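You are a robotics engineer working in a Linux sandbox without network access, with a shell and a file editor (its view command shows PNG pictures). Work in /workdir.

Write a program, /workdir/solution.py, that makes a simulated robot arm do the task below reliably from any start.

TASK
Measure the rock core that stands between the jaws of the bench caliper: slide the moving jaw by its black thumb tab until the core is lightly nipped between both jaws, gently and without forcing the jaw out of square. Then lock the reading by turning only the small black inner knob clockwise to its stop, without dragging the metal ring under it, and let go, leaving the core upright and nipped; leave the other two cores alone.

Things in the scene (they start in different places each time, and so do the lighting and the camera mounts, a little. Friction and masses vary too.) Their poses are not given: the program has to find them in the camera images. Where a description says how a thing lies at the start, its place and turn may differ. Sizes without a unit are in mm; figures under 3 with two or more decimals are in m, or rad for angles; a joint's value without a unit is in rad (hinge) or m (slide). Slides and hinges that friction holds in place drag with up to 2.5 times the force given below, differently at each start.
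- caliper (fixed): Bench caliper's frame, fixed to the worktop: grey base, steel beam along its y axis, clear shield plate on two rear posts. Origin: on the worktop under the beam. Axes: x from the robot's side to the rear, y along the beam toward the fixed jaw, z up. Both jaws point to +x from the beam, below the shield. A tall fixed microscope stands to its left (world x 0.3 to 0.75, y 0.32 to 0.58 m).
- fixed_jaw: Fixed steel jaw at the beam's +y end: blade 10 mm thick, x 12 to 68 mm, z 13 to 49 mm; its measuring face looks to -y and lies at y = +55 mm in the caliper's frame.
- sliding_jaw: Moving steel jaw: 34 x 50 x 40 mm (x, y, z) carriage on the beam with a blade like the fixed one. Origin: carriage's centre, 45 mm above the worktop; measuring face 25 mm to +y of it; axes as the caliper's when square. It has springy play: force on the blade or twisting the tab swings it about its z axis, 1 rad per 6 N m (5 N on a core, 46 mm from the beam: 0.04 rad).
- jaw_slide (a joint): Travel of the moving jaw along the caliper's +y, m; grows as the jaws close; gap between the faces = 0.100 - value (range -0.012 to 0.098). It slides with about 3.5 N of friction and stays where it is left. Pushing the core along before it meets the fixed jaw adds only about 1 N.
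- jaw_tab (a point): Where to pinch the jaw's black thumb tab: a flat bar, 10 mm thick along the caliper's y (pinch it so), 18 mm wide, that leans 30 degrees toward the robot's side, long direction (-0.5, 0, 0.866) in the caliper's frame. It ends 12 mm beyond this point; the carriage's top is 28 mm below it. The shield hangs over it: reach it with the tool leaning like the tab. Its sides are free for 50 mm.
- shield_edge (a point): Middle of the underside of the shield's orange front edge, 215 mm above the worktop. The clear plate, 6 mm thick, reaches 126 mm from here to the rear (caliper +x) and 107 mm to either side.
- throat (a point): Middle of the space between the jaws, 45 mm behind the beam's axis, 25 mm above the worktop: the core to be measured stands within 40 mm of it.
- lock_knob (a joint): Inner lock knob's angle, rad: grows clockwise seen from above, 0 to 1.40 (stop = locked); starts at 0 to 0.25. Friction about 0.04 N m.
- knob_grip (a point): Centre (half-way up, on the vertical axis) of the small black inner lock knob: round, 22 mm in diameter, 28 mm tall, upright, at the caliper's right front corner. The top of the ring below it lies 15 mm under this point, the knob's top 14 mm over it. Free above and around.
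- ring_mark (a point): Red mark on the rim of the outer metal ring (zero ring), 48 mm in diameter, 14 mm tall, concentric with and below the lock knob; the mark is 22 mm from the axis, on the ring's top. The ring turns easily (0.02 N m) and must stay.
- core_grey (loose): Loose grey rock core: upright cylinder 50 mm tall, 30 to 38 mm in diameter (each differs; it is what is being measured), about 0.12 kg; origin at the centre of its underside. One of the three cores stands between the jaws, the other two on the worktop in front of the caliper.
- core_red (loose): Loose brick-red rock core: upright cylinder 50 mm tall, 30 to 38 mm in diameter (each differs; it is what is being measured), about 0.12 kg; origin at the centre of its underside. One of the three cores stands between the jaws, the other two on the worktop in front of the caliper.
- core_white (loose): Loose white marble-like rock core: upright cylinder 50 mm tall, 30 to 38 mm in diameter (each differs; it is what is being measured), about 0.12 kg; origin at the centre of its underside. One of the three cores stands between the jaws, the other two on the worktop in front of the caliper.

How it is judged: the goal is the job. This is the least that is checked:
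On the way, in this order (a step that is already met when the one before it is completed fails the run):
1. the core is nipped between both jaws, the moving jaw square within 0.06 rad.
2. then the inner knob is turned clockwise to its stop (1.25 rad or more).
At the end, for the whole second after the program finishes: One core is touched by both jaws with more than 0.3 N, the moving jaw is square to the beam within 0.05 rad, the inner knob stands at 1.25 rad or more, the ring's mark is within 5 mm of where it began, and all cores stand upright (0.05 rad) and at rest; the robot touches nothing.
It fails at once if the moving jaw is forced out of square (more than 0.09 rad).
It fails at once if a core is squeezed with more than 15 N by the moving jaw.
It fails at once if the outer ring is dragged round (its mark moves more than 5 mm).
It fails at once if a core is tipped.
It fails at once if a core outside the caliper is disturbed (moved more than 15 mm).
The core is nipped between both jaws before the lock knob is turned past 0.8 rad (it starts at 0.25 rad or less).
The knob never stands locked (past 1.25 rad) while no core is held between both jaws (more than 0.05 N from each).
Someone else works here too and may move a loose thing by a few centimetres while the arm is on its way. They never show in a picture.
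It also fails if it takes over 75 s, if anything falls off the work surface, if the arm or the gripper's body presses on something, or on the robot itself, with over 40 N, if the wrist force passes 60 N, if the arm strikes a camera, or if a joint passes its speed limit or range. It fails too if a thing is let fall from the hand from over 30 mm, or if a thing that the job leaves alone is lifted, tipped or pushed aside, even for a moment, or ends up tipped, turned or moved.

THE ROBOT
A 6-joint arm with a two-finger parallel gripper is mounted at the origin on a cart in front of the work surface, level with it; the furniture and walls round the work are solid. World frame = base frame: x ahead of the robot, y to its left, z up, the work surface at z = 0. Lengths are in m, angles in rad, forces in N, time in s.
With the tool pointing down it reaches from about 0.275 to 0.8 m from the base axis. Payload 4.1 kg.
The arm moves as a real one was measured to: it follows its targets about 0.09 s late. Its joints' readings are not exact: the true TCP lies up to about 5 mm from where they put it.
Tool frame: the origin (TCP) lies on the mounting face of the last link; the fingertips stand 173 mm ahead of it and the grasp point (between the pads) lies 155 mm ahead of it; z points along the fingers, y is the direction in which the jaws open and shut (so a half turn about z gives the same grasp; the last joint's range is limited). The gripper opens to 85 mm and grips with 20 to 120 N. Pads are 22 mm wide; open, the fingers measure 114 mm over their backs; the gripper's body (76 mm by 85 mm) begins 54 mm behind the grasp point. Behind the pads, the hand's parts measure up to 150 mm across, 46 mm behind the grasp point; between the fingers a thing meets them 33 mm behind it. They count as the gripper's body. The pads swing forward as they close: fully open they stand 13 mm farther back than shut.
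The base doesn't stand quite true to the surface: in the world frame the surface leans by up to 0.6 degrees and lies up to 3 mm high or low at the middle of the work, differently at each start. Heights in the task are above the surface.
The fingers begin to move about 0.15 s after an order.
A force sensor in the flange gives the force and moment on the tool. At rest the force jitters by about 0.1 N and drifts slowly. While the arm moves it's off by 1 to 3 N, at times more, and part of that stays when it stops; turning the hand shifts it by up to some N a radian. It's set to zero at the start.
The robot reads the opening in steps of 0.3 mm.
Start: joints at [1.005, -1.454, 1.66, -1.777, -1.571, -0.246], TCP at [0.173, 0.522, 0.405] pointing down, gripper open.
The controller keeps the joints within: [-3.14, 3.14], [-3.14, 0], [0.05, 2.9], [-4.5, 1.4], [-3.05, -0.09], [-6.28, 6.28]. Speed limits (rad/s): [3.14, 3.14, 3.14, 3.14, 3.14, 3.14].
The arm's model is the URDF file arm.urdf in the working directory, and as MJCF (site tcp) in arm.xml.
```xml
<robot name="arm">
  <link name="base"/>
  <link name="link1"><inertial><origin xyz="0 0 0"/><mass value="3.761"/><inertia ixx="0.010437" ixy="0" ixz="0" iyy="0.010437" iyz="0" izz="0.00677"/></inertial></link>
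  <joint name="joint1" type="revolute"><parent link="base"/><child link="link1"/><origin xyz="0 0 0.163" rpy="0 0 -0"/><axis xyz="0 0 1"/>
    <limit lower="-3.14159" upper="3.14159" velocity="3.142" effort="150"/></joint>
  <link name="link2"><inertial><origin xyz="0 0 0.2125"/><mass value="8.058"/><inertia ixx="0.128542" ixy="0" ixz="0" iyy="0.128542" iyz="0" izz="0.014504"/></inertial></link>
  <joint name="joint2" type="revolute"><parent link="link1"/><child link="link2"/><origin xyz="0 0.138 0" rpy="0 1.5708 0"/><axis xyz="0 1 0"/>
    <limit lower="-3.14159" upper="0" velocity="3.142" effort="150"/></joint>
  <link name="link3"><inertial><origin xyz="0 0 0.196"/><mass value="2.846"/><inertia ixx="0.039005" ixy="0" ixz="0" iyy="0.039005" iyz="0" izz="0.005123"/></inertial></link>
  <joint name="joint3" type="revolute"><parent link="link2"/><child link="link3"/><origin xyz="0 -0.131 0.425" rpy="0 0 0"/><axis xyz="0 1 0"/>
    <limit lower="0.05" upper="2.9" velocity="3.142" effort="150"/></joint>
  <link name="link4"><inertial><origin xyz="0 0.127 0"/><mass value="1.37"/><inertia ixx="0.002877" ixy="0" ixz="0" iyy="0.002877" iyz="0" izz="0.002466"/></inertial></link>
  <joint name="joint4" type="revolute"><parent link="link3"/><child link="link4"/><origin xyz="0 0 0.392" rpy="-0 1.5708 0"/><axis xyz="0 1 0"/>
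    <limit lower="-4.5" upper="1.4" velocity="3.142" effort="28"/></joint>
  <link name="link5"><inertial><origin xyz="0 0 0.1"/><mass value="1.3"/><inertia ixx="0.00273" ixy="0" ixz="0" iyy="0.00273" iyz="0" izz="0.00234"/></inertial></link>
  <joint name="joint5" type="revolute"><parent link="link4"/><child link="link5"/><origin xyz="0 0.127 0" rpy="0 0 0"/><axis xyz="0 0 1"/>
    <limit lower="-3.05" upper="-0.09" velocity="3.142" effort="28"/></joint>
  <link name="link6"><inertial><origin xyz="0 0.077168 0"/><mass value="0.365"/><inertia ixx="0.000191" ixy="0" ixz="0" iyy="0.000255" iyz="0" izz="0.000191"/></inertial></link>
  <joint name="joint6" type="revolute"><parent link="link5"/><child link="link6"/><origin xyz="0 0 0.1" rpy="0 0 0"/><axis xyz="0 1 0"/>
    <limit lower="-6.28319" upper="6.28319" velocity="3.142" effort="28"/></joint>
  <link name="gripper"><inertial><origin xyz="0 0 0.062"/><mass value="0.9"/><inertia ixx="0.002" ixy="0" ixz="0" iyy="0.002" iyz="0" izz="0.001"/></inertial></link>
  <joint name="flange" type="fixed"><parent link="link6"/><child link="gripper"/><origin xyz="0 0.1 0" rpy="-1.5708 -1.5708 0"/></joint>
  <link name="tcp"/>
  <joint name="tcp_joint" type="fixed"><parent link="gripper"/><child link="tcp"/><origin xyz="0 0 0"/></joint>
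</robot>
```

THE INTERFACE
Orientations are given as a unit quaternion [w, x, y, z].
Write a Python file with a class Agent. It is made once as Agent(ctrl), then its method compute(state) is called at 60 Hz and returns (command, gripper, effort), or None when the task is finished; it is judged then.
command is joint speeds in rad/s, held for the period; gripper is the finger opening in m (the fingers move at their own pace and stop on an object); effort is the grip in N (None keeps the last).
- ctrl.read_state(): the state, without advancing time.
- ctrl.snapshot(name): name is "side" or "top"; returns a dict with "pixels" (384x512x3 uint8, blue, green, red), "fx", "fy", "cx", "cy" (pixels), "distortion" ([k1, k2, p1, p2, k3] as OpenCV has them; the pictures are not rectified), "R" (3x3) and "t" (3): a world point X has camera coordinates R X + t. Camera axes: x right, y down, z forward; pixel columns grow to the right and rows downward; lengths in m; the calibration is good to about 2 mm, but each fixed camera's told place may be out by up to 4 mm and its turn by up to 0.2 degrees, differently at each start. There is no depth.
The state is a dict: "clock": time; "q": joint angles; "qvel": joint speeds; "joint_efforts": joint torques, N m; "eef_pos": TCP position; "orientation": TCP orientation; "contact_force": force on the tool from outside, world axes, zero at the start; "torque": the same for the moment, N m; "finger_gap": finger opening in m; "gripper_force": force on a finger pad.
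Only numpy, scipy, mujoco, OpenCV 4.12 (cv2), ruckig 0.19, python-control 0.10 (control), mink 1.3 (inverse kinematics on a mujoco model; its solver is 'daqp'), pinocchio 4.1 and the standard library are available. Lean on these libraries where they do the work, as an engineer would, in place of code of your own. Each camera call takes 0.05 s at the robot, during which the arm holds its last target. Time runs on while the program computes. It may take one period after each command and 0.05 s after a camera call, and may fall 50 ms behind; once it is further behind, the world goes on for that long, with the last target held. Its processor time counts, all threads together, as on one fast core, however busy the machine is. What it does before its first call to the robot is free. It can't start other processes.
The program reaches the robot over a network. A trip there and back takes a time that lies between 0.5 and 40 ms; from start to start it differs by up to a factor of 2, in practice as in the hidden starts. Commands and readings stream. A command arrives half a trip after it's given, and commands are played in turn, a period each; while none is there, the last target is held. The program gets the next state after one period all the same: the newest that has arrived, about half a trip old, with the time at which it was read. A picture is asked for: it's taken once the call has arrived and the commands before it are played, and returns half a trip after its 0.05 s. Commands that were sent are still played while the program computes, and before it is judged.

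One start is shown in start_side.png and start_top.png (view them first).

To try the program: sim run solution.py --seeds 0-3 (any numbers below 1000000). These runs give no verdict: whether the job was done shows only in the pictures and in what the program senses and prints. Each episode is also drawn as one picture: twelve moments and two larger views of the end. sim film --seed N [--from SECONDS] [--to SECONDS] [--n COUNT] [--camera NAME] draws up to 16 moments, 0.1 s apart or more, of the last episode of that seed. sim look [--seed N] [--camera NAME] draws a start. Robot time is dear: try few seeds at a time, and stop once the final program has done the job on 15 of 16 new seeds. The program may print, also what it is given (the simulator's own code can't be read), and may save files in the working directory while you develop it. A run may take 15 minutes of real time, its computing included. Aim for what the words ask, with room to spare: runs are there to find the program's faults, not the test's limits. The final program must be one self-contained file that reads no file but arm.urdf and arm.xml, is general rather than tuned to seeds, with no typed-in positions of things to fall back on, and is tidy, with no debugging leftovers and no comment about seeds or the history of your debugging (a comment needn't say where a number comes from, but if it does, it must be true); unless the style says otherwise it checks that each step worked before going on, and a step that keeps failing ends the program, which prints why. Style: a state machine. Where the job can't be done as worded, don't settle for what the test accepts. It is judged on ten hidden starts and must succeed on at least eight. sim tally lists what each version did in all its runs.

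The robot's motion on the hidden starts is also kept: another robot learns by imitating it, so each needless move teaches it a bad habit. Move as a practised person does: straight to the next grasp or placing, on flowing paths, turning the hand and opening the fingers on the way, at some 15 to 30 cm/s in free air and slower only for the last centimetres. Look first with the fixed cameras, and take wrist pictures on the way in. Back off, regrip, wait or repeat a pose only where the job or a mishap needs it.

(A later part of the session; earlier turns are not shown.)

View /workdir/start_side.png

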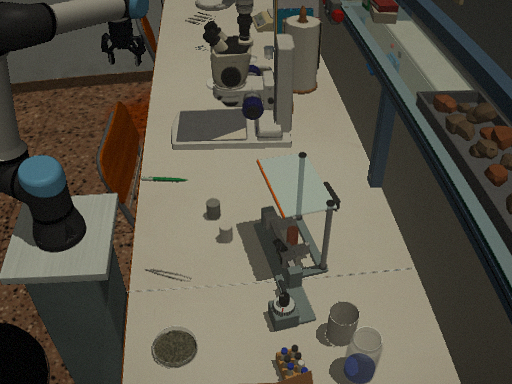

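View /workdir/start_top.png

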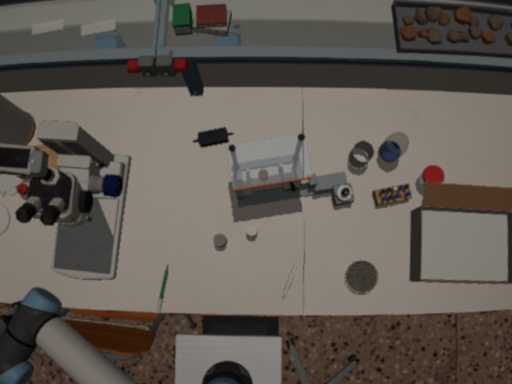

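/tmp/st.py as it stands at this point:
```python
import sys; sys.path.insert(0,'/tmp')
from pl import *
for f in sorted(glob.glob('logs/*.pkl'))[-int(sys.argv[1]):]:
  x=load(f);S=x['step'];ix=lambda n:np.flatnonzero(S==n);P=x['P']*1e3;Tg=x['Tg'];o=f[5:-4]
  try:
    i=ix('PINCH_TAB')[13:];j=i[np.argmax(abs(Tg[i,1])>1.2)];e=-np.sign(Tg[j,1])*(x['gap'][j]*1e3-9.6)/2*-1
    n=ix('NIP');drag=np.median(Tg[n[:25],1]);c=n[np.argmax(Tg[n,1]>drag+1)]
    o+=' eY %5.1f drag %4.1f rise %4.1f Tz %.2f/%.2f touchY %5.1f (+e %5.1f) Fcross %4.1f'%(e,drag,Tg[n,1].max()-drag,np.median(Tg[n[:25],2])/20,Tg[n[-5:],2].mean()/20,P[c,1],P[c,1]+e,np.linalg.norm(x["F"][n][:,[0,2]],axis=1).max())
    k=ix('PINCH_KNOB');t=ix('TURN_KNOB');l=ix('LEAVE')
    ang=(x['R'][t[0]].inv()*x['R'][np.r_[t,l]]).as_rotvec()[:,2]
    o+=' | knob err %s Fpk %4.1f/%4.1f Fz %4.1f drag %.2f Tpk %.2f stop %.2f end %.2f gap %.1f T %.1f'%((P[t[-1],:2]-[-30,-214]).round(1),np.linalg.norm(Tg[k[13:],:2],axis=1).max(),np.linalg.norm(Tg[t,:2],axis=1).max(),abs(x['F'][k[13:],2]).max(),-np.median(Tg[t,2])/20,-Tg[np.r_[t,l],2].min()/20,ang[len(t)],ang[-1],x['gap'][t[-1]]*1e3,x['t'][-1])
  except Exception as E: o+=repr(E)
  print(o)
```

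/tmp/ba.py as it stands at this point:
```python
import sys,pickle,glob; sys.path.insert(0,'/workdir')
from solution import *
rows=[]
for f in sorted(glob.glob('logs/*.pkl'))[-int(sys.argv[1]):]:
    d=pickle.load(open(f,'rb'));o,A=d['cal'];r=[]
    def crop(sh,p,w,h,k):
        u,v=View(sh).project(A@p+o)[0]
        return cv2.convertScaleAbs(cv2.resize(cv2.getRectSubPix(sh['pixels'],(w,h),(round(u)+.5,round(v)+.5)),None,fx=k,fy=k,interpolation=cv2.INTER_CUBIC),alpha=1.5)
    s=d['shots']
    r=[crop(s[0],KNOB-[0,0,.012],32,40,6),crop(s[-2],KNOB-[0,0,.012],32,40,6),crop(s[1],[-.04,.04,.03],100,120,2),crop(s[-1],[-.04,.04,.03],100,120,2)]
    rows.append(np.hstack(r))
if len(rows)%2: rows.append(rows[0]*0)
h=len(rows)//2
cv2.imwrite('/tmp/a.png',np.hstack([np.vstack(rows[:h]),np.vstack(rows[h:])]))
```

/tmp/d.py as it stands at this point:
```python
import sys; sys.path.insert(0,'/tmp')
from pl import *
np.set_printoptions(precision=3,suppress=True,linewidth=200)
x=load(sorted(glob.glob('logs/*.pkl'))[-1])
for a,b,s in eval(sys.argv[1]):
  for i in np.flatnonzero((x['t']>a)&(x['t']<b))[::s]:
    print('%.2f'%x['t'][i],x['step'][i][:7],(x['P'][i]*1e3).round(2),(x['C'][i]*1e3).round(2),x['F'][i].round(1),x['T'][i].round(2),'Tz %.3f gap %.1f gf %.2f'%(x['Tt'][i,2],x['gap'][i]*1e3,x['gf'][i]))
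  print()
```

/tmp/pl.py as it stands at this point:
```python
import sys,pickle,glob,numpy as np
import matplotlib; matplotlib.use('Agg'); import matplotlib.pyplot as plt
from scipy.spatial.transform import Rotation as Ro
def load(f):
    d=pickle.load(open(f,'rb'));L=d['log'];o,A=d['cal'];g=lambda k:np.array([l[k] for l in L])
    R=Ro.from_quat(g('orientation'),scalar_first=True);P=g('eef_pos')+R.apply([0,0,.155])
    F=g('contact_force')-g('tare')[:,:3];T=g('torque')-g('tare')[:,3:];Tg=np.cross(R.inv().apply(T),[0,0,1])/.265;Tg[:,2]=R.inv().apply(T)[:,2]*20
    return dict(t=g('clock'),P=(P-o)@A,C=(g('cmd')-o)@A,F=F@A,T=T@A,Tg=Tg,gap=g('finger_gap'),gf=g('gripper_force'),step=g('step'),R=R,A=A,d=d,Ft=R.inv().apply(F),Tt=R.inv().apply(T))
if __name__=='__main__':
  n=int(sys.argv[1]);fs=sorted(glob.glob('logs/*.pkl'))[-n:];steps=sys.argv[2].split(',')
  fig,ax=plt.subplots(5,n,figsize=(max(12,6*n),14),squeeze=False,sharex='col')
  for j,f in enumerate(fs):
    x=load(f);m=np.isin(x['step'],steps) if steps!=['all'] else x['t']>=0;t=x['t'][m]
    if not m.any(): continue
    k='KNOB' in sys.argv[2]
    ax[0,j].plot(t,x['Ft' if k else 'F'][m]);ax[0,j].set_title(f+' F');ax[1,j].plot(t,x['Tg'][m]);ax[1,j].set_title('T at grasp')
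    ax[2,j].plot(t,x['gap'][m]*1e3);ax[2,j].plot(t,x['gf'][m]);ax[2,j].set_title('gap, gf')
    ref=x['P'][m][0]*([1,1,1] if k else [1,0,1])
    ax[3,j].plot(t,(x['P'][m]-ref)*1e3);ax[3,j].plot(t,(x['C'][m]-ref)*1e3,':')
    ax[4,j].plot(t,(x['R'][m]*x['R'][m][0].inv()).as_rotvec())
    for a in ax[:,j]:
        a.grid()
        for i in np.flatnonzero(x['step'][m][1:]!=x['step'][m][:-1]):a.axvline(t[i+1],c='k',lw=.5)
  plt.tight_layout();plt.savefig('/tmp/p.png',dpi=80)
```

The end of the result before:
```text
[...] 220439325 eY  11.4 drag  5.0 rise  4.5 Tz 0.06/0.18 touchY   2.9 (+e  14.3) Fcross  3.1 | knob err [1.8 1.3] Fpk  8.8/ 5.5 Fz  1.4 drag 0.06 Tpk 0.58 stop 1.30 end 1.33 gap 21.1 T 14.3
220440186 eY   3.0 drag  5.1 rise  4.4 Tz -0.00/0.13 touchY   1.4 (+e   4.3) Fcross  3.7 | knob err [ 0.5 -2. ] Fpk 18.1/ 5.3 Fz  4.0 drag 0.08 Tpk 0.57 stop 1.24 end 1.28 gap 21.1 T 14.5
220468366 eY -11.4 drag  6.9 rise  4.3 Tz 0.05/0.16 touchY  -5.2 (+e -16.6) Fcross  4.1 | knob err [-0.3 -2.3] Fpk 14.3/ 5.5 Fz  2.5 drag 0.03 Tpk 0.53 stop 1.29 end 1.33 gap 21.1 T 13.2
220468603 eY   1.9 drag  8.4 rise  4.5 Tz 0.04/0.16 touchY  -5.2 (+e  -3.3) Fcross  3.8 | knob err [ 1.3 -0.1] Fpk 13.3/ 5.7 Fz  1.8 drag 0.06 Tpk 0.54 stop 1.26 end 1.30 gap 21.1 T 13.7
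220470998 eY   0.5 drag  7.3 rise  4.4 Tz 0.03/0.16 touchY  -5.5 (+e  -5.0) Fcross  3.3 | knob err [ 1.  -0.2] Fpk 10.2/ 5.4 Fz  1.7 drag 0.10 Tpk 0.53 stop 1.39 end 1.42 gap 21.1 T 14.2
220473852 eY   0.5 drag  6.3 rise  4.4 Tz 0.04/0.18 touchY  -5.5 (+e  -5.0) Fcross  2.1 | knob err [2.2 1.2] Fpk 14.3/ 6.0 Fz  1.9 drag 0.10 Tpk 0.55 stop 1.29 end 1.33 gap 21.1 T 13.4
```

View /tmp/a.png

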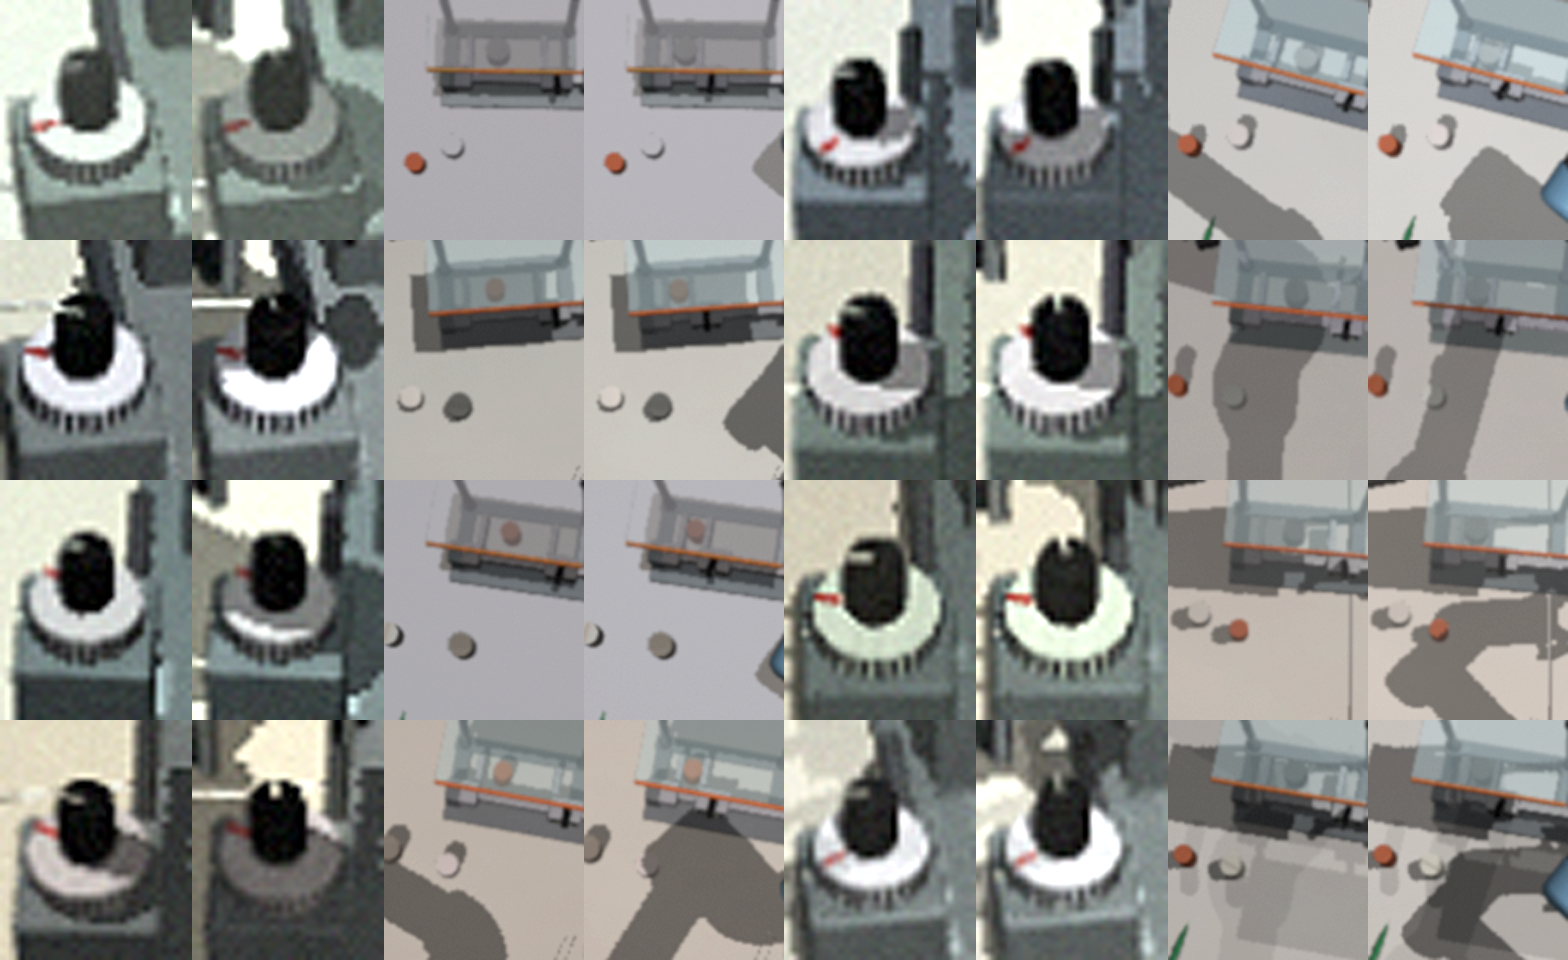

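```bash
cd /workdir; cat solution.py devtail.py | cmp - dev.py && echo same
python - <<'E'
import sys; sys.path.insert(0,'/tmp')
from pl import *
for f in ('220439325','220468366'):
    x=load(f'logs/{f}.pkl');i=np.flatnonzero(x['step']=='PINCH_TAB')[13:];print(f,'max side force in tab pinch',abs(x['Tg'][i,1]).max().round(2))
E
sim run dev.py --seeds 208-215 | grep -v -e drawn -e printed -e logs/; python /tmp/st.py 8; python /tmp/ba.py 8
```

View /tmp/a.png

```bash
cd /workdir; sed -n '1,70p;/the job$/,$p' solution.py
```

```text
same
220439325 max side force in tab pinch 0.12
220468366 max side force in tab pinch 0.08
seed 208: ran (15.36 s)
  peaks (forces smoothed over 0.04 s; joint_speed as a share of its limit): {'wrist_N': 8.52, 'joint_speed': 0.47}
seed 209: ran (15.11 s)
  peaks (forces smoothed over 0.04 s; joint_speed as a share of its limit): {'wrist_N': 11.35, 'joint_speed': 0.51}
seed 210: ran (15.22 s, 0.05 s of it while the program computed)
  peaks (forces smoothed over 0.04 s; joint_speed as a share of its limit): {'wrist_N': 12.56, 'joint_speed': 0.47}
seed 211: ran (14.92 s)
  peaks (forces smoothed over 0.04 s; joint_speed as a share of its limit): {'wrist_N': 12.9, 'joint_speed': 0.44}
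seed 212: ran (15.36 s)
  peaks (forces smoothed over 0.04 s; joint_speed as a share of its limit): {'wrist_N': 12.31, 'joint_speed': 0.46}
seed 213: ran (15.47 s)
  peaks (forces smoothed over 0.04 s; joint_speed as a share of its limit): {'wrist_N': 10.88, 'joint_speed': 0.5}
seed 214: ran (15.22 s)
  peaks (forces smoothed over 0.04 s; joint_speed as a share of its limit): {'wrist_N': 11.6, 'joint_speed': 0.47}
seed 215: ran (15.62 s)
  peaks (forces smoothed over 0.04 s; joint_speed as a share of its limit): {'wrist_N': 12.48, 'joint_speed': 0.44}
8 run
220785049 eY  -1.0 drag  7.9 rise  4.4 Tz 0.03/0.16 touchY  -4.5 (+e  -5.4) Fcross  4.7 | knob err [ 0.9 -0.1] Fpk 10.2/ 5.7 Fz  2.4 drag 0.03 Tpk 0.52 stop 1.41 end 1.45 gap 21.1 T 13.7
220785651 eY   1.9 drag  9.6 rise  4.4 Tz 0.05/0.15 touchY  -5.2 (+e  -3.3) Fcross  3.4 | knob err [ 0.7 -0.8] Fpk 14.0/ 5.5 Fz  3.3 drag 0.09 Tpk 0.52 stop 1.18 end 1.22 gap 21.1 T 13.5
220786234 eY  -1.9 drag  9.7 rise  4.3 Tz 0.04/0.13 touchY  -0.8 (+e  -2.7) Fcross  1.8 | knob err [1.4 0.9] Fpk  9.7/ 5.7 Fz  1.3 drag 0.10 Tpk 0.55 stop 1.18 end 1.22 gap 21.1 T 13.8
220786988 eY  -0.5 drag  5.0 rise  4.5 Tz 0.02/0.12 touchY  -1.2 (+e  -1.7) Fcross  2.8 | knob err [-1.6 -3.2] Fpk  9.0/ 5.6 Fz  1.2 drag 0.05 Tpk 0.53 stop 1.40 end 1.44 gap 21.1 T 14.0
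220818831 eY   1.0 drag  9.1 rise  4.4 Tz 0.00/0.11 touchY  -1.6 (+e  -0.7) Fcross  3.3 | knob err [-0.7 -2.9] Fpk 13.9/ 5.6 Fz  3.8 drag 0.06 Tpk 0.47 stop 1.33 end 1.36 gap 21.1 T 14.0
220820839 eY  11.4 drag  7.8 rise  4.4 Tz 0.03/0.19 touchY   3.1 (+e  14.5) Fcross  2.5 | knob err [2.7 2.4] Fpk 12.5/ 8.2 Fz  2.3 drag 0.07 Tpk 0.51 stop 1.21 end 1.24 gap 21.1 T 14.1
220822265 eY   3.9 drag  6.1 rise  4.4 Tz -0.03/0.09 touchY  -2.4 (+e   1.5) Fcross  3.7 | knob err [-0.6 -3.2] Fpk 16.0/ 5.6 Fz  4.0 drag 0.08 Tpk 0.49 stop 1.21 end 1.25 gap 21.1 T 14.2
220822427 eY   1.0 drag  7.7 rise  4.4 Tz 0.04/0.15 touchY  -5.6 (+e  -4.6) Fcross  4.0 | knob err [ 0.4 -0.7] Fpk  9.6/ 5.8 Fz  2.2 drag 0.03 Tpk 0.47 stop 1.23 end 1.27 gap 21.1 T 13.8
```

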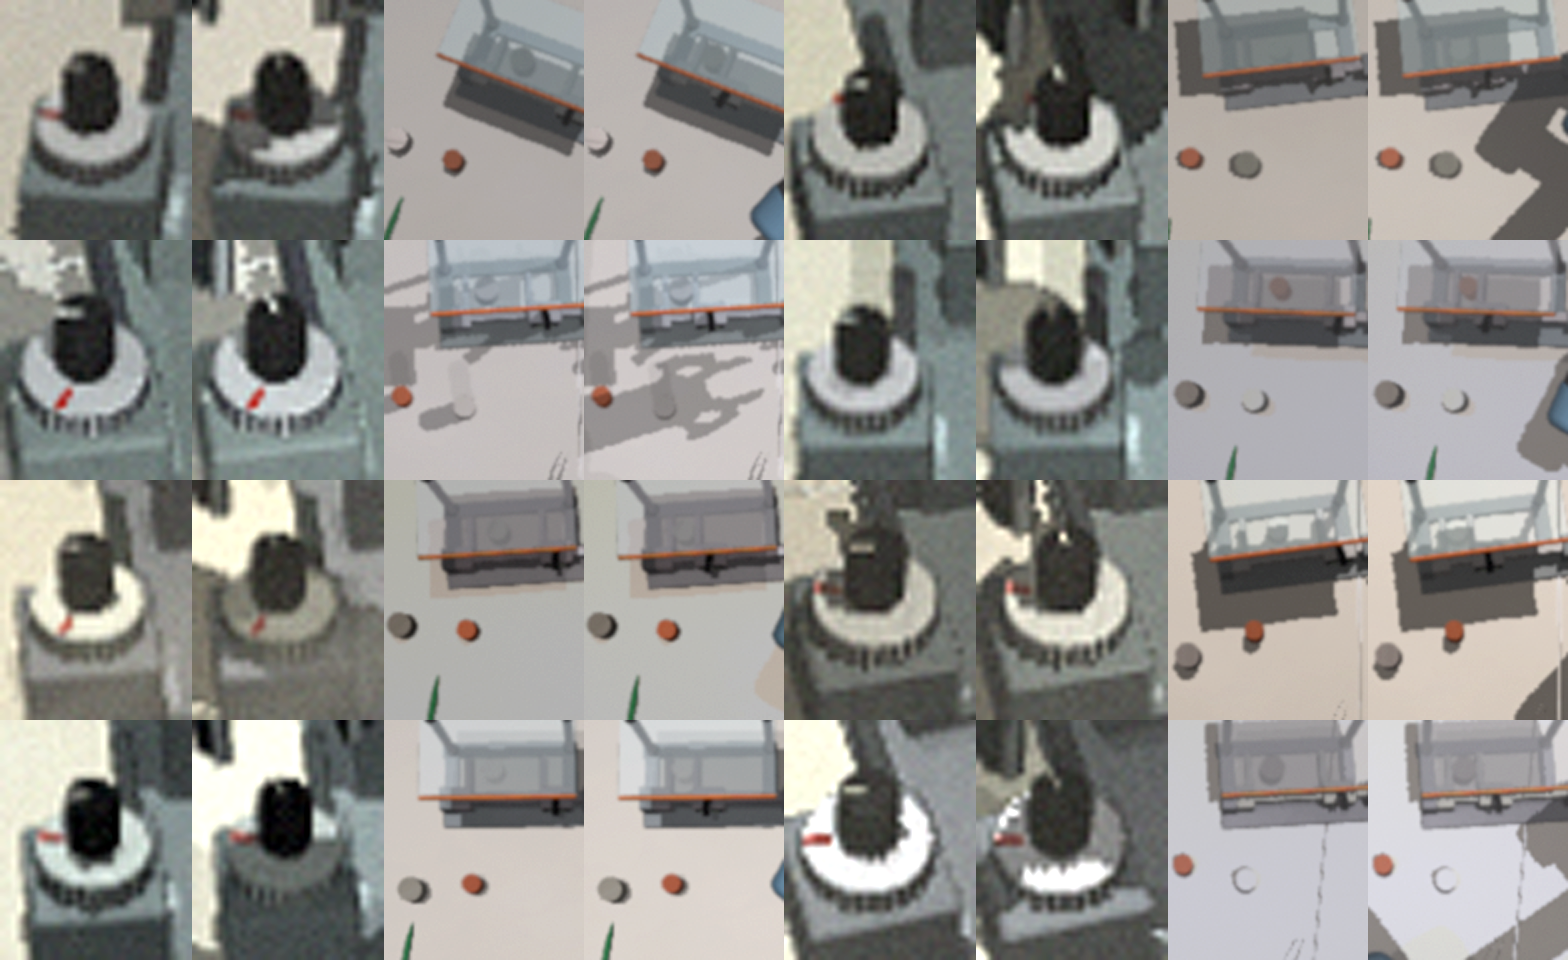

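```text
"""Nip a rock core in the bench caliper, then lock the reading.

A state machine:
    look > reach_tab > pinch_tab > slide > nip > release_tab
         > reach_knob > pinch_knob > turn_knob > leave
Each state is a generator that yields once per control period and returns the
next state. A failed check raises StepFailed: the step is then tried again if it
can be, and otherwise the program lets go, prints why and ends.

The caliper frame used here has the task's axes, with its origin on the worktop
under the middle of the shield's orange edge.
"""
from collections import Counter, deque

import cv2
import mink
import mujoco
import numpy as np
from ruckig import InputParameter, Ruckig, Trajectory
from scipy.interpolate import BSpline
from scipy.optimize import least_squares
from scipy.spatial.transform import Rotation, Slerp

DT = 1 / 60
GRASP_AHEAD = 0.155
SENSOR_LEVER = 0.265  # from the point that the sensor's moments refer to, to the pads
HAND_EYE_OFFSET = np.array([0.003, 0.0, 0.0045])  # mean step from where things are seen to where they are felt
GRIP_FORCE = 20.0
ATTEMPTS = 3
UP = np.array([0.0, 0.0, 1.0])

# Caliper geometry in the caliper frame, m; the landmarks' places were triangulated from pictures.
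EDGE = np.array([0.0, 0.0, 0.218])
EDGE_LENGTH = 0.214
POST_CAPS = np.array([[0.1125, 0.0921, 0.2228], [0.1125, -0.0956, 0.2228]])
KNOB = np.array([-0.030, -0.214, 0.074])
KNOB_DIAMETER = 0.022
TAB = np.array([0.003, 0.0, 0.0925])
TAB_SEARCH = (-0.095, -0.035)
TAB_THICKNESS = 0.010
TAB_ALONG = np.array([-0.5, 0.0, 0.866])
TAB_ACROSS = np.array([0.866, 0.0, 0.5])
TAB_LEAN = np.pi / 6
MICROSCOPE_CORNER = np.array([0.30, 0.32])  # world x, y of the corner that the arm must round

# Grasps: the fingertips stay about 10 mm above the carriage and above the ring.
TAB_STANDOFF = 0.004
KNOB_STANDOFF = 0.013
TAB_OPENING = 0.036
KNOB_OPENING = 0.046
CLOSING_SPEED = 0.06
YIELD_GAIN = 6e-4  # m/s per N of side force
LANDING_FORCE = 15.0

# Nipping. The jaw's spring keeps a few N on the core once the tab is let go.
NIP_ZONE = (-0.013, 0.014)  # the tab's y at the nip for all core sizes, with a margin
SLIDE_SPEED = 0.06
CREEP_SPEED = 0.008
TOUCH_FORCE = 1.8  # N above the slide's drag
NIP_FORCE = 4.8  # N above the slide's drag
MAX_PUSH = 17.0
BEAM_YIELD_GAIN = 1.5e-4  # m/s per N across the beam
FORCE_NOISE = 2.0

# Locking.
STOP_ZONE = (1.08, 1.60)  # turn of the hand at which the knob can meet its stop, rad
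STOP_TORQUE = 0.15  # N m above the knob's drag


class StepFailed(Exception):
# ---------------------------------------------------------------- the job

class Agent:
    def __init__(self, ctrl):
        self.ctrl = ctrl
        self.arm = Arm()
        self.opening = 0.085
        self.state = None
        self.wrenches = deque(maxlen=4)
        self.tare = np.zeros(6)
        self.caliper = self.tab_y = None
        self.pushes = deque(maxlen=40)
        self.knob_turned = 0.0
        self.step = self.look
        self.machine = self.run()

    def compute(self, state):
        if self.state is None:
            self.arm.start_at(state["q"])
        self.state = state
        self.wrenches.append(np.r_[state["contact_force"], state["torque"]])
        try:
            next(self.machine)
        except StopIteration:
            return None
        return self.arm.joint_speeds(), self.opening, GRIP_FORCE

    def run(self):
        recovery = {self.look: self.look,
                    self.reach_tab: self.retry_tab, self.pinch_tab: self.retry_tab,
                    self.reach_knob: self.retry_knob, self.pinch_knob: self.retry_knob,
                    self.turn_knob: self.retry_knob}
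        failures = Counter()
        while self.step:
            try:
                self.step = yield from self.step()
            except StepFailed as why:
                print(f"{self.step.__name__} failed: {why}")
                failures[self.step] += 1
                if self.step not in recovery or failures[self.step] >= ATTEMPTS:
                    print("Giving up: the job is not done.")
                    self.opening = max(self.opening, KNOB_OPENING)
                    yield from self.wait(0.5)
                    return
                self.step = recovery[self.step]

    # ---- sensing

    def wrench(self):
        """Force and moment since the last zeroing, in the hand's axes."""
        world = np.mean(list(self.wrenches)[-2:], axis=0) - self.tare
        return self.arm.rotation.apply(world.reshape(2, 3), inverse=True)

    def zero_sensor(self):
        self.tare = np.mean(self.wrenches, axis=0)

    def side_force(self):
        """World force across the fingers, taken from the moments, which are far steadier than the forces."""
        return self.arm.rotation.apply(np.cross(self.wrench()[1], UP) / SENSOR_LEVER)

    def push(self):
        """Force with which the hand drives the jaw shut."""
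        return -self.side_force() @ self.caliper.axes[:, 1]

    def holding(self, width):
        return self.state["gripper_force"] > GRIP_FORCE / 2 and abs(self.state["finger_gap"] - width) < 0.003

    def beam_position(self):
        """The commanded grasp point's y in the caliper frame."""
        return (self.arm.position - self.caliper.origin) @ self.caliper.axes[:, 1]

    # ---- moving

    def wait(self, seconds):
        for _ in range(round(seconds / DT)):
            yield

    def hand(self, lean):
        """Hand orientation that pinches along the beam, leaning toward the robot's side."""
        return self.caliper.rotation * Rotation.from_euler("xy", [np.pi, -lean])

    def travel(self, points, rotation, turn_between=(0.0, 1.0), land=False):
        """Follow the spline with these control points, turning the hand over a share of the way.

        A landing takes its last 2 cm slowly and fails if the fingertips meet anything there.
        """
        degree = min(3, len(points))
        knots = np.r_[np.zeros(degree), np.linspace(0, 1, len(points) - degree + 2), np.ones(degree)]
        curve = BSpline(knots, np.vstack([self.arm.position, points]), degree)(np.linspace(0, 1, 2000))
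        arc = np.r_[0, np.cumsum(np.linalg.norm(np.diff(curve, axis=0), axis=1))]
        turn = Slerp([0, 1], Rotation.concatenate([self.arm.rotation, rotation]))
        slow_length, slow_speed = (0.02, 0.07) if land else (0.0, 0.0)

        def go_to(distance):
            share = np.interp(distance / arc[-1], turn_between, (0, 1))
            self.arm.position = np.array([np.interp(distance, arc, c) for c in curve.T])
            self.arm.rotation = turn(share * share * (3 - 2 * share))

        for distance in profile(arc[-1] - slow_length, 0.28, 0.7, end_speed=slow_speed):
            go_to(distance)
            yield
        if land:
            self.zero_sensor()
            for distance in profile(slow_length, slow_speed, 0.4, start_speed=slow_speed):
                go_to(arc[-1] - slow_length + distance)
                yield
                if self.wrench()[0, 2] < -LANDING_FORCE:
                    raise StepFailed("the fingertips landed on something")

    def give_way(self):
        """Drift with the side force, so that the hand centres itself on what it holds."""
        self.arm.position = self.arm.position + YIELD_GAIN * DT * np.clip(self.side_force(), -25, 25)

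    def pinch(self, width, name):
        """Close gently, centring on the thing, and check its width.

        Returns how far along the beam the thing was off centre, as told by the finger that touched first.
        """
        off_centre = None
        for tick in range(round(2.0 / DT)):
            self.opening = max(self.opening - CLOSING_SPEED * DT, 0.0)
            if tick == 11:  # the arm has come to rest and the fingers have only just started
                self.zero_sensor()
            elif tick > 11:
                self.give_way()
                if off_centre is None and self.state["gripper_force"] > 0.5 and abs(self.push()) > 1.0:
                    off_centre = -np.sign(self.push()) * max(self.state["finger_gap"] - width, 0.0) / 2
            yield
            if self.holding(width) and np.linalg.norm(self.side_force()) < 6.0:
                self.opening = 0.0
                return off_centre or 0.0
        raise StepFailed(f"no grip on the {name}: the fingers stand at {self.state['finger_gap'] * 1000:.1f} mm")

    def let_go(self, opening):
        held = self.state["finger_gap"]
        self.opening = opening
        for _ in range(round(1.5 / DT)):
            yield
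            if self.state["finger_gap"] > min(held + 0.010, opening - 0.002) and self.state["gripper_force"] < 1:
                return
        raise StepFailed("the fingers did not open")

    def advance_jaw(self, distance):
        """Move the held tab along the beam for one period, giving way to any force across the beam."""
        across = self.wrench()[0] * [1, 0, 1]
        across -= np.clip(across, -FORCE_NOISE, FORCE_NOISE)
        self.arm.position = (self.arm.position + distance * self.caliper.axes[:, 1]
                             + BEAM_YIELD_GAIN * DT * self.arm.rotation.apply(across))
        yield
        self.pushes.append(self.push())
        if not self.holding(TAB_THICKNESS):
            raise StepFailed("the tab slipped out of the fingers")
        if self.pushes[-1] > MAX_PUSH:
            raise StepFailed("the jaw is jammed")
        if self.beam_position() > NIP_ZONE[1]:
            raise StepFailed("the jaw met no core")

    def tab_line(self, *distances):
        """World points on the tab's axis, at these distances out from the grasp."""
        return self.caliper.point(TAB + [0, self.tab_y, 0] + np.outer(np.add(distances, TAB_STANDOFF), TAB_ALONG))

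    def knob_line(self, *heights):
        """World points on the knob's axis, at these heights above the grasp."""
        return self.caliper.point(KNOB + np.outer(np.add(heights, KNOB_STANDOFF), UP))

    # ---- states

    def look(self):
        yield
        seen, self.tab_y = locate_caliper([View(self.ctrl.snapshot(name)) for name in ("side", "top")])
        self.caliper = Frame(seen.origin + HAND_EYE_OFFSET, seen.rotation)
        return self.reach_tab

    def reach_tab(self):
        past_microscope = np.r_[MICROSCOPE_CORNER - [0.11, 0.15], self.arm.position[2]]
        self.opening = TAB_OPENING
        yield from self.travel([past_microscope, *self.tab_line(0.16, 0.08, 0.04, 0.0)],
                               self.hand(TAB_LEAN), (0.0, 0.85), land=True)
        return self.pinch_tab

    def pinch_tab(self):
        """Pinch the tab, and correct the caliper's place by where the tab was felt."""
        off_centre = yield from self.pinch(TAB_THICKNESS, "tab")
        self.caliper = Frame(self.caliper.point([0, off_centre, 0]), self.caliper.rotation)
        return self.slide

    def slide(self):
        """Close the jaw briskly as far as no core can be nipped yet."""
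        distances = profile(NIP_ZONE[0] - self.beam_position(), SLIDE_SPEED, 0.25, end_speed=CREEP_SPEED)
        for distance in np.diff(distances, prepend=0.0):
            yield from self.advance_jaw(distance)
        return self.nip

    def nip(self):
        """Creep until the push rises above the slide's drag, then settle on the nip force."""
        drag = np.median(list(self.pushes)[:-12])
        while self.push() - drag < TOUCH_FORCE:
            yield from self.advance_jaw(CREEP_SPEED * DT)
            drag = np.median(list(self.pushes)[:-12])
        for _ in range(10):  # the lagging arm catches up
            yield from self.advance_jaw(0.0)
        while (lacking := NIP_FORCE - (self.push() - drag)) > 0.5:
            yield from self.advance_jaw(0.001 * lacking * DT)
        for _ in range(6):
            yield from self.advance_jaw(0.0)
        if self.push() - drag < NIP_FORCE / 2:
            raise StepFailed("the nip did not hold")
        return self.release_tab

    def release_tab(self):
        yield from self.let_go(KNOB_OPENING)
        return self.reach_knob

    def reach_knob(self):
        """Back off the tab along its axis, and stand the hand upright once it is past the shield."""
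        off_tab = self.arm.position + np.outer([0.03, 0.075], self.caliper.axes @ TAB_ALONG)
        before_knob = self.knob_line(0.085) - 0.03 * self.caliper.axes[:, 0]
        yield from self.travel([*off_tab, *before_knob, *self.knob_line(0.04, 0.0)],
                               self.hand(0.0), (0.3, 0.9), land=True)
        return self.pinch_knob

    def pinch_knob(self):
        yield from self.pinch(KNOB_DIAMETER, "knob")
        return self.turn_knob

    def turn_knob(self):
        """Turn clockwise, slowly where the stop may come, until the torque rises above the knob's drag."""
        before, start = self.knob_turned, self.arm.rotation
        slow = 0.45
        brisk = profile(STOP_ZONE[0], 1.1, 4.0, end_speed=slow) if before == 0 else [0.0]
        angles = np.r_[brisk, np.arange(brisk[-1], STOP_ZONE[1], slow * DT)[1:]]
        torques = deque([0.1], maxlen=45)
        for angle in angles:
            self.arm.rotation = start * Rotation.from_rotvec(UP * angle)
            self.give_way()
            yield
            self.knob_turned = before + angle
            if not self.holding(KNOB_DIAMETER):
                raise StepFailed("the knob slipped out of the fingers")
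            torque = -self.wrench()[1, 2]
            if self.knob_turned > STOP_ZONE[0] and torque > np.median(torques) + STOP_TORQUE:
                return self.leave
            torques.append(torque)
        raise StepFailed("the knob's stop was not felt")

    def leave(self):
        yield from self.let_go(KNOB_OPENING)
        yield from self.travel([self.arm.position + 0.05 * UP], self.arm.rotation)
        yield from self.wait(0.15)
        return None

    def retry_tab(self):
        yield from self.back_off(0.06)
        yield from self.travel(self.tab_line(0.04, 0.0), self.hand(TAB_LEAN), land=True)
        return self.pinch_tab

    def retry_knob(self):
        yield from self.back_off(0.07)
        yield from self.travel(self.knob_line(0.04, 0.0), self.hand(0.0), land=True)
        return self.pinch_knob

    def back_off(self, opening):
        """Open wider than before and withdraw along the fingers."""
        self.opening = opening
        yield from self.wait(0.5)
        yield from self.travel([self.arm.position - self.arm.rotation.apply(0.06 * UP)], self.arm.rotation)
```

```bash
cd /workdir; cat > probe.py <<'E'

def probe(s):
    yield from s.let_go(0.024)
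    yield from s.wait(6.0)
    s.zero_sensor()
    y=s.caliper.axes[:,1]
    for i in range(360):
        s.arm.position=s.arm.position-y*(0.008 if i<40 else 0.002)*DT
        yield
    return None
_A.release_tab=probe
E
cat dev.py probe.py > devp.py; sim run devp.py --seeds 212-215 | grep -e ran -e fail; python - <<'E'
import sys; sys.path.insert(0,'/tmp')
from pl import *
fig,ax=plt.subplots(1,4,figsize=(18,4.5))
for a,f in zip(ax,sorted(glob.glob('logs/*.pkl'))[-4:]):
    x=load(f);i=np.flatnonzero(x['step']=='PROBE')[-300:];a.plot(-x['P'][i,1]*1e3,-x['Tg'][i,1]);a.grid();a.set_xlabel('pull back, mm');a.set_ylabel('N')
plt.tight_layout();plt.savefig('/tmp/p.png',dpi=80)
E
sim run solution.py --seeds 216; cp $(ls -t pics/film_*_216.png | head -1) /tmp/f.png
```

View /tmp/p.png

View /tmp/f.png

```text
seed 212: ran (21.62 s)
seed 213: ran (21.99 s)
seed 214: ran (21.81 s)
seed 215: ran (22.12 s)
seed 216: ran (14.84 s)
  peaks (forces smoothed over 0.04 s; joint_speed as a share of its limit): {'wrist_N': 12.46, 'joint_speed': 0.45}
seed 216 drawn, picture: /workdir/pics/film_81_216.png
1 run
```

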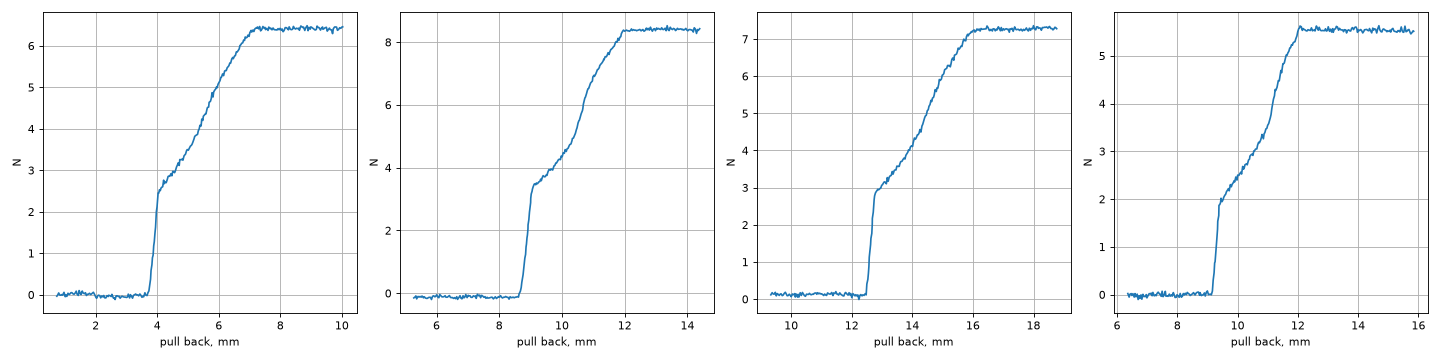

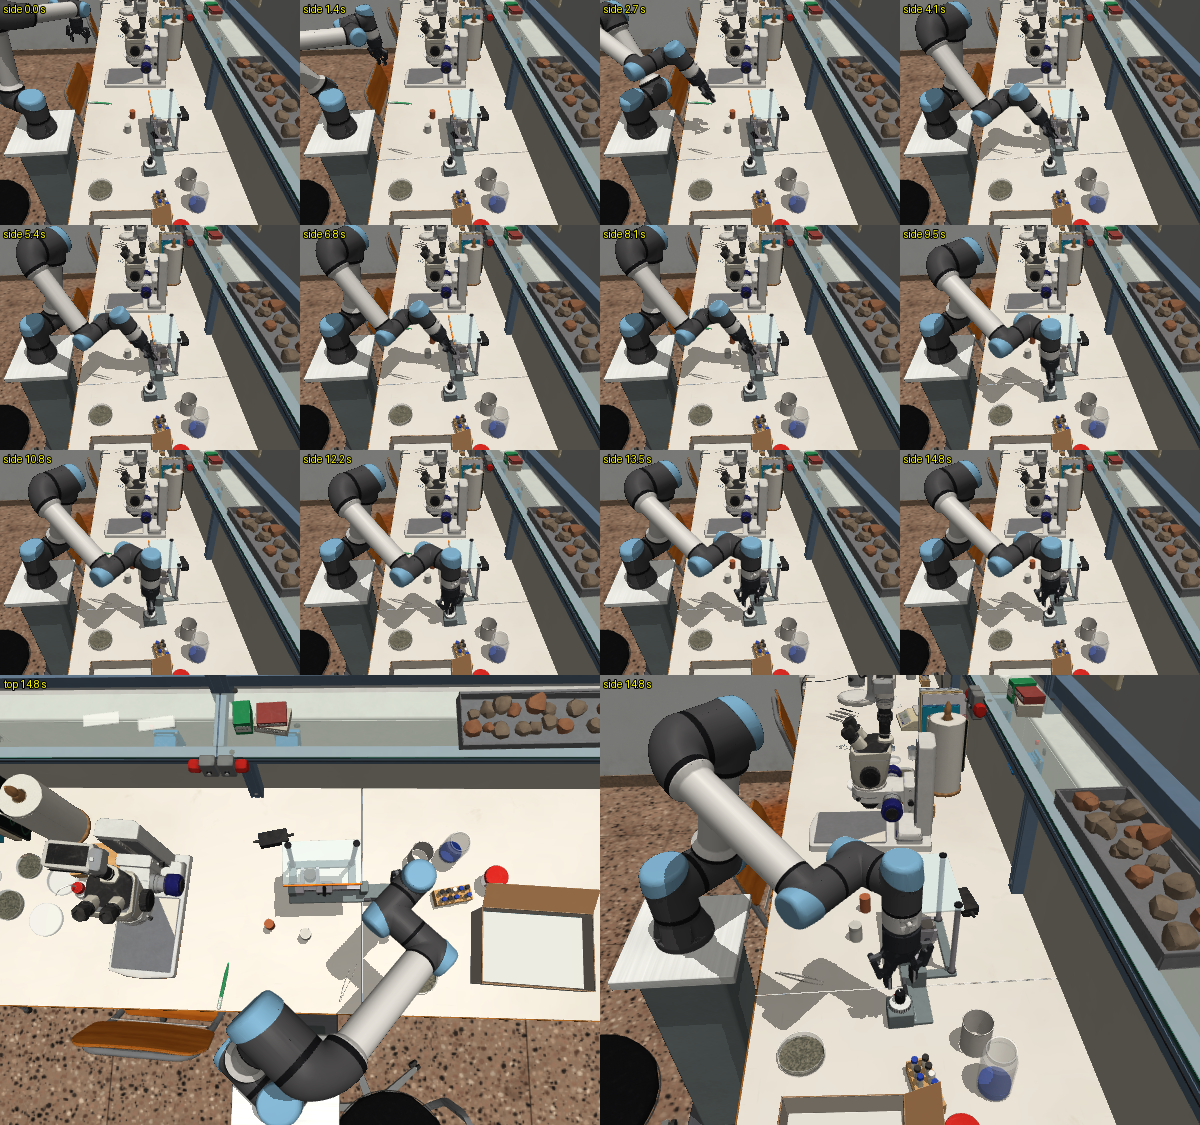

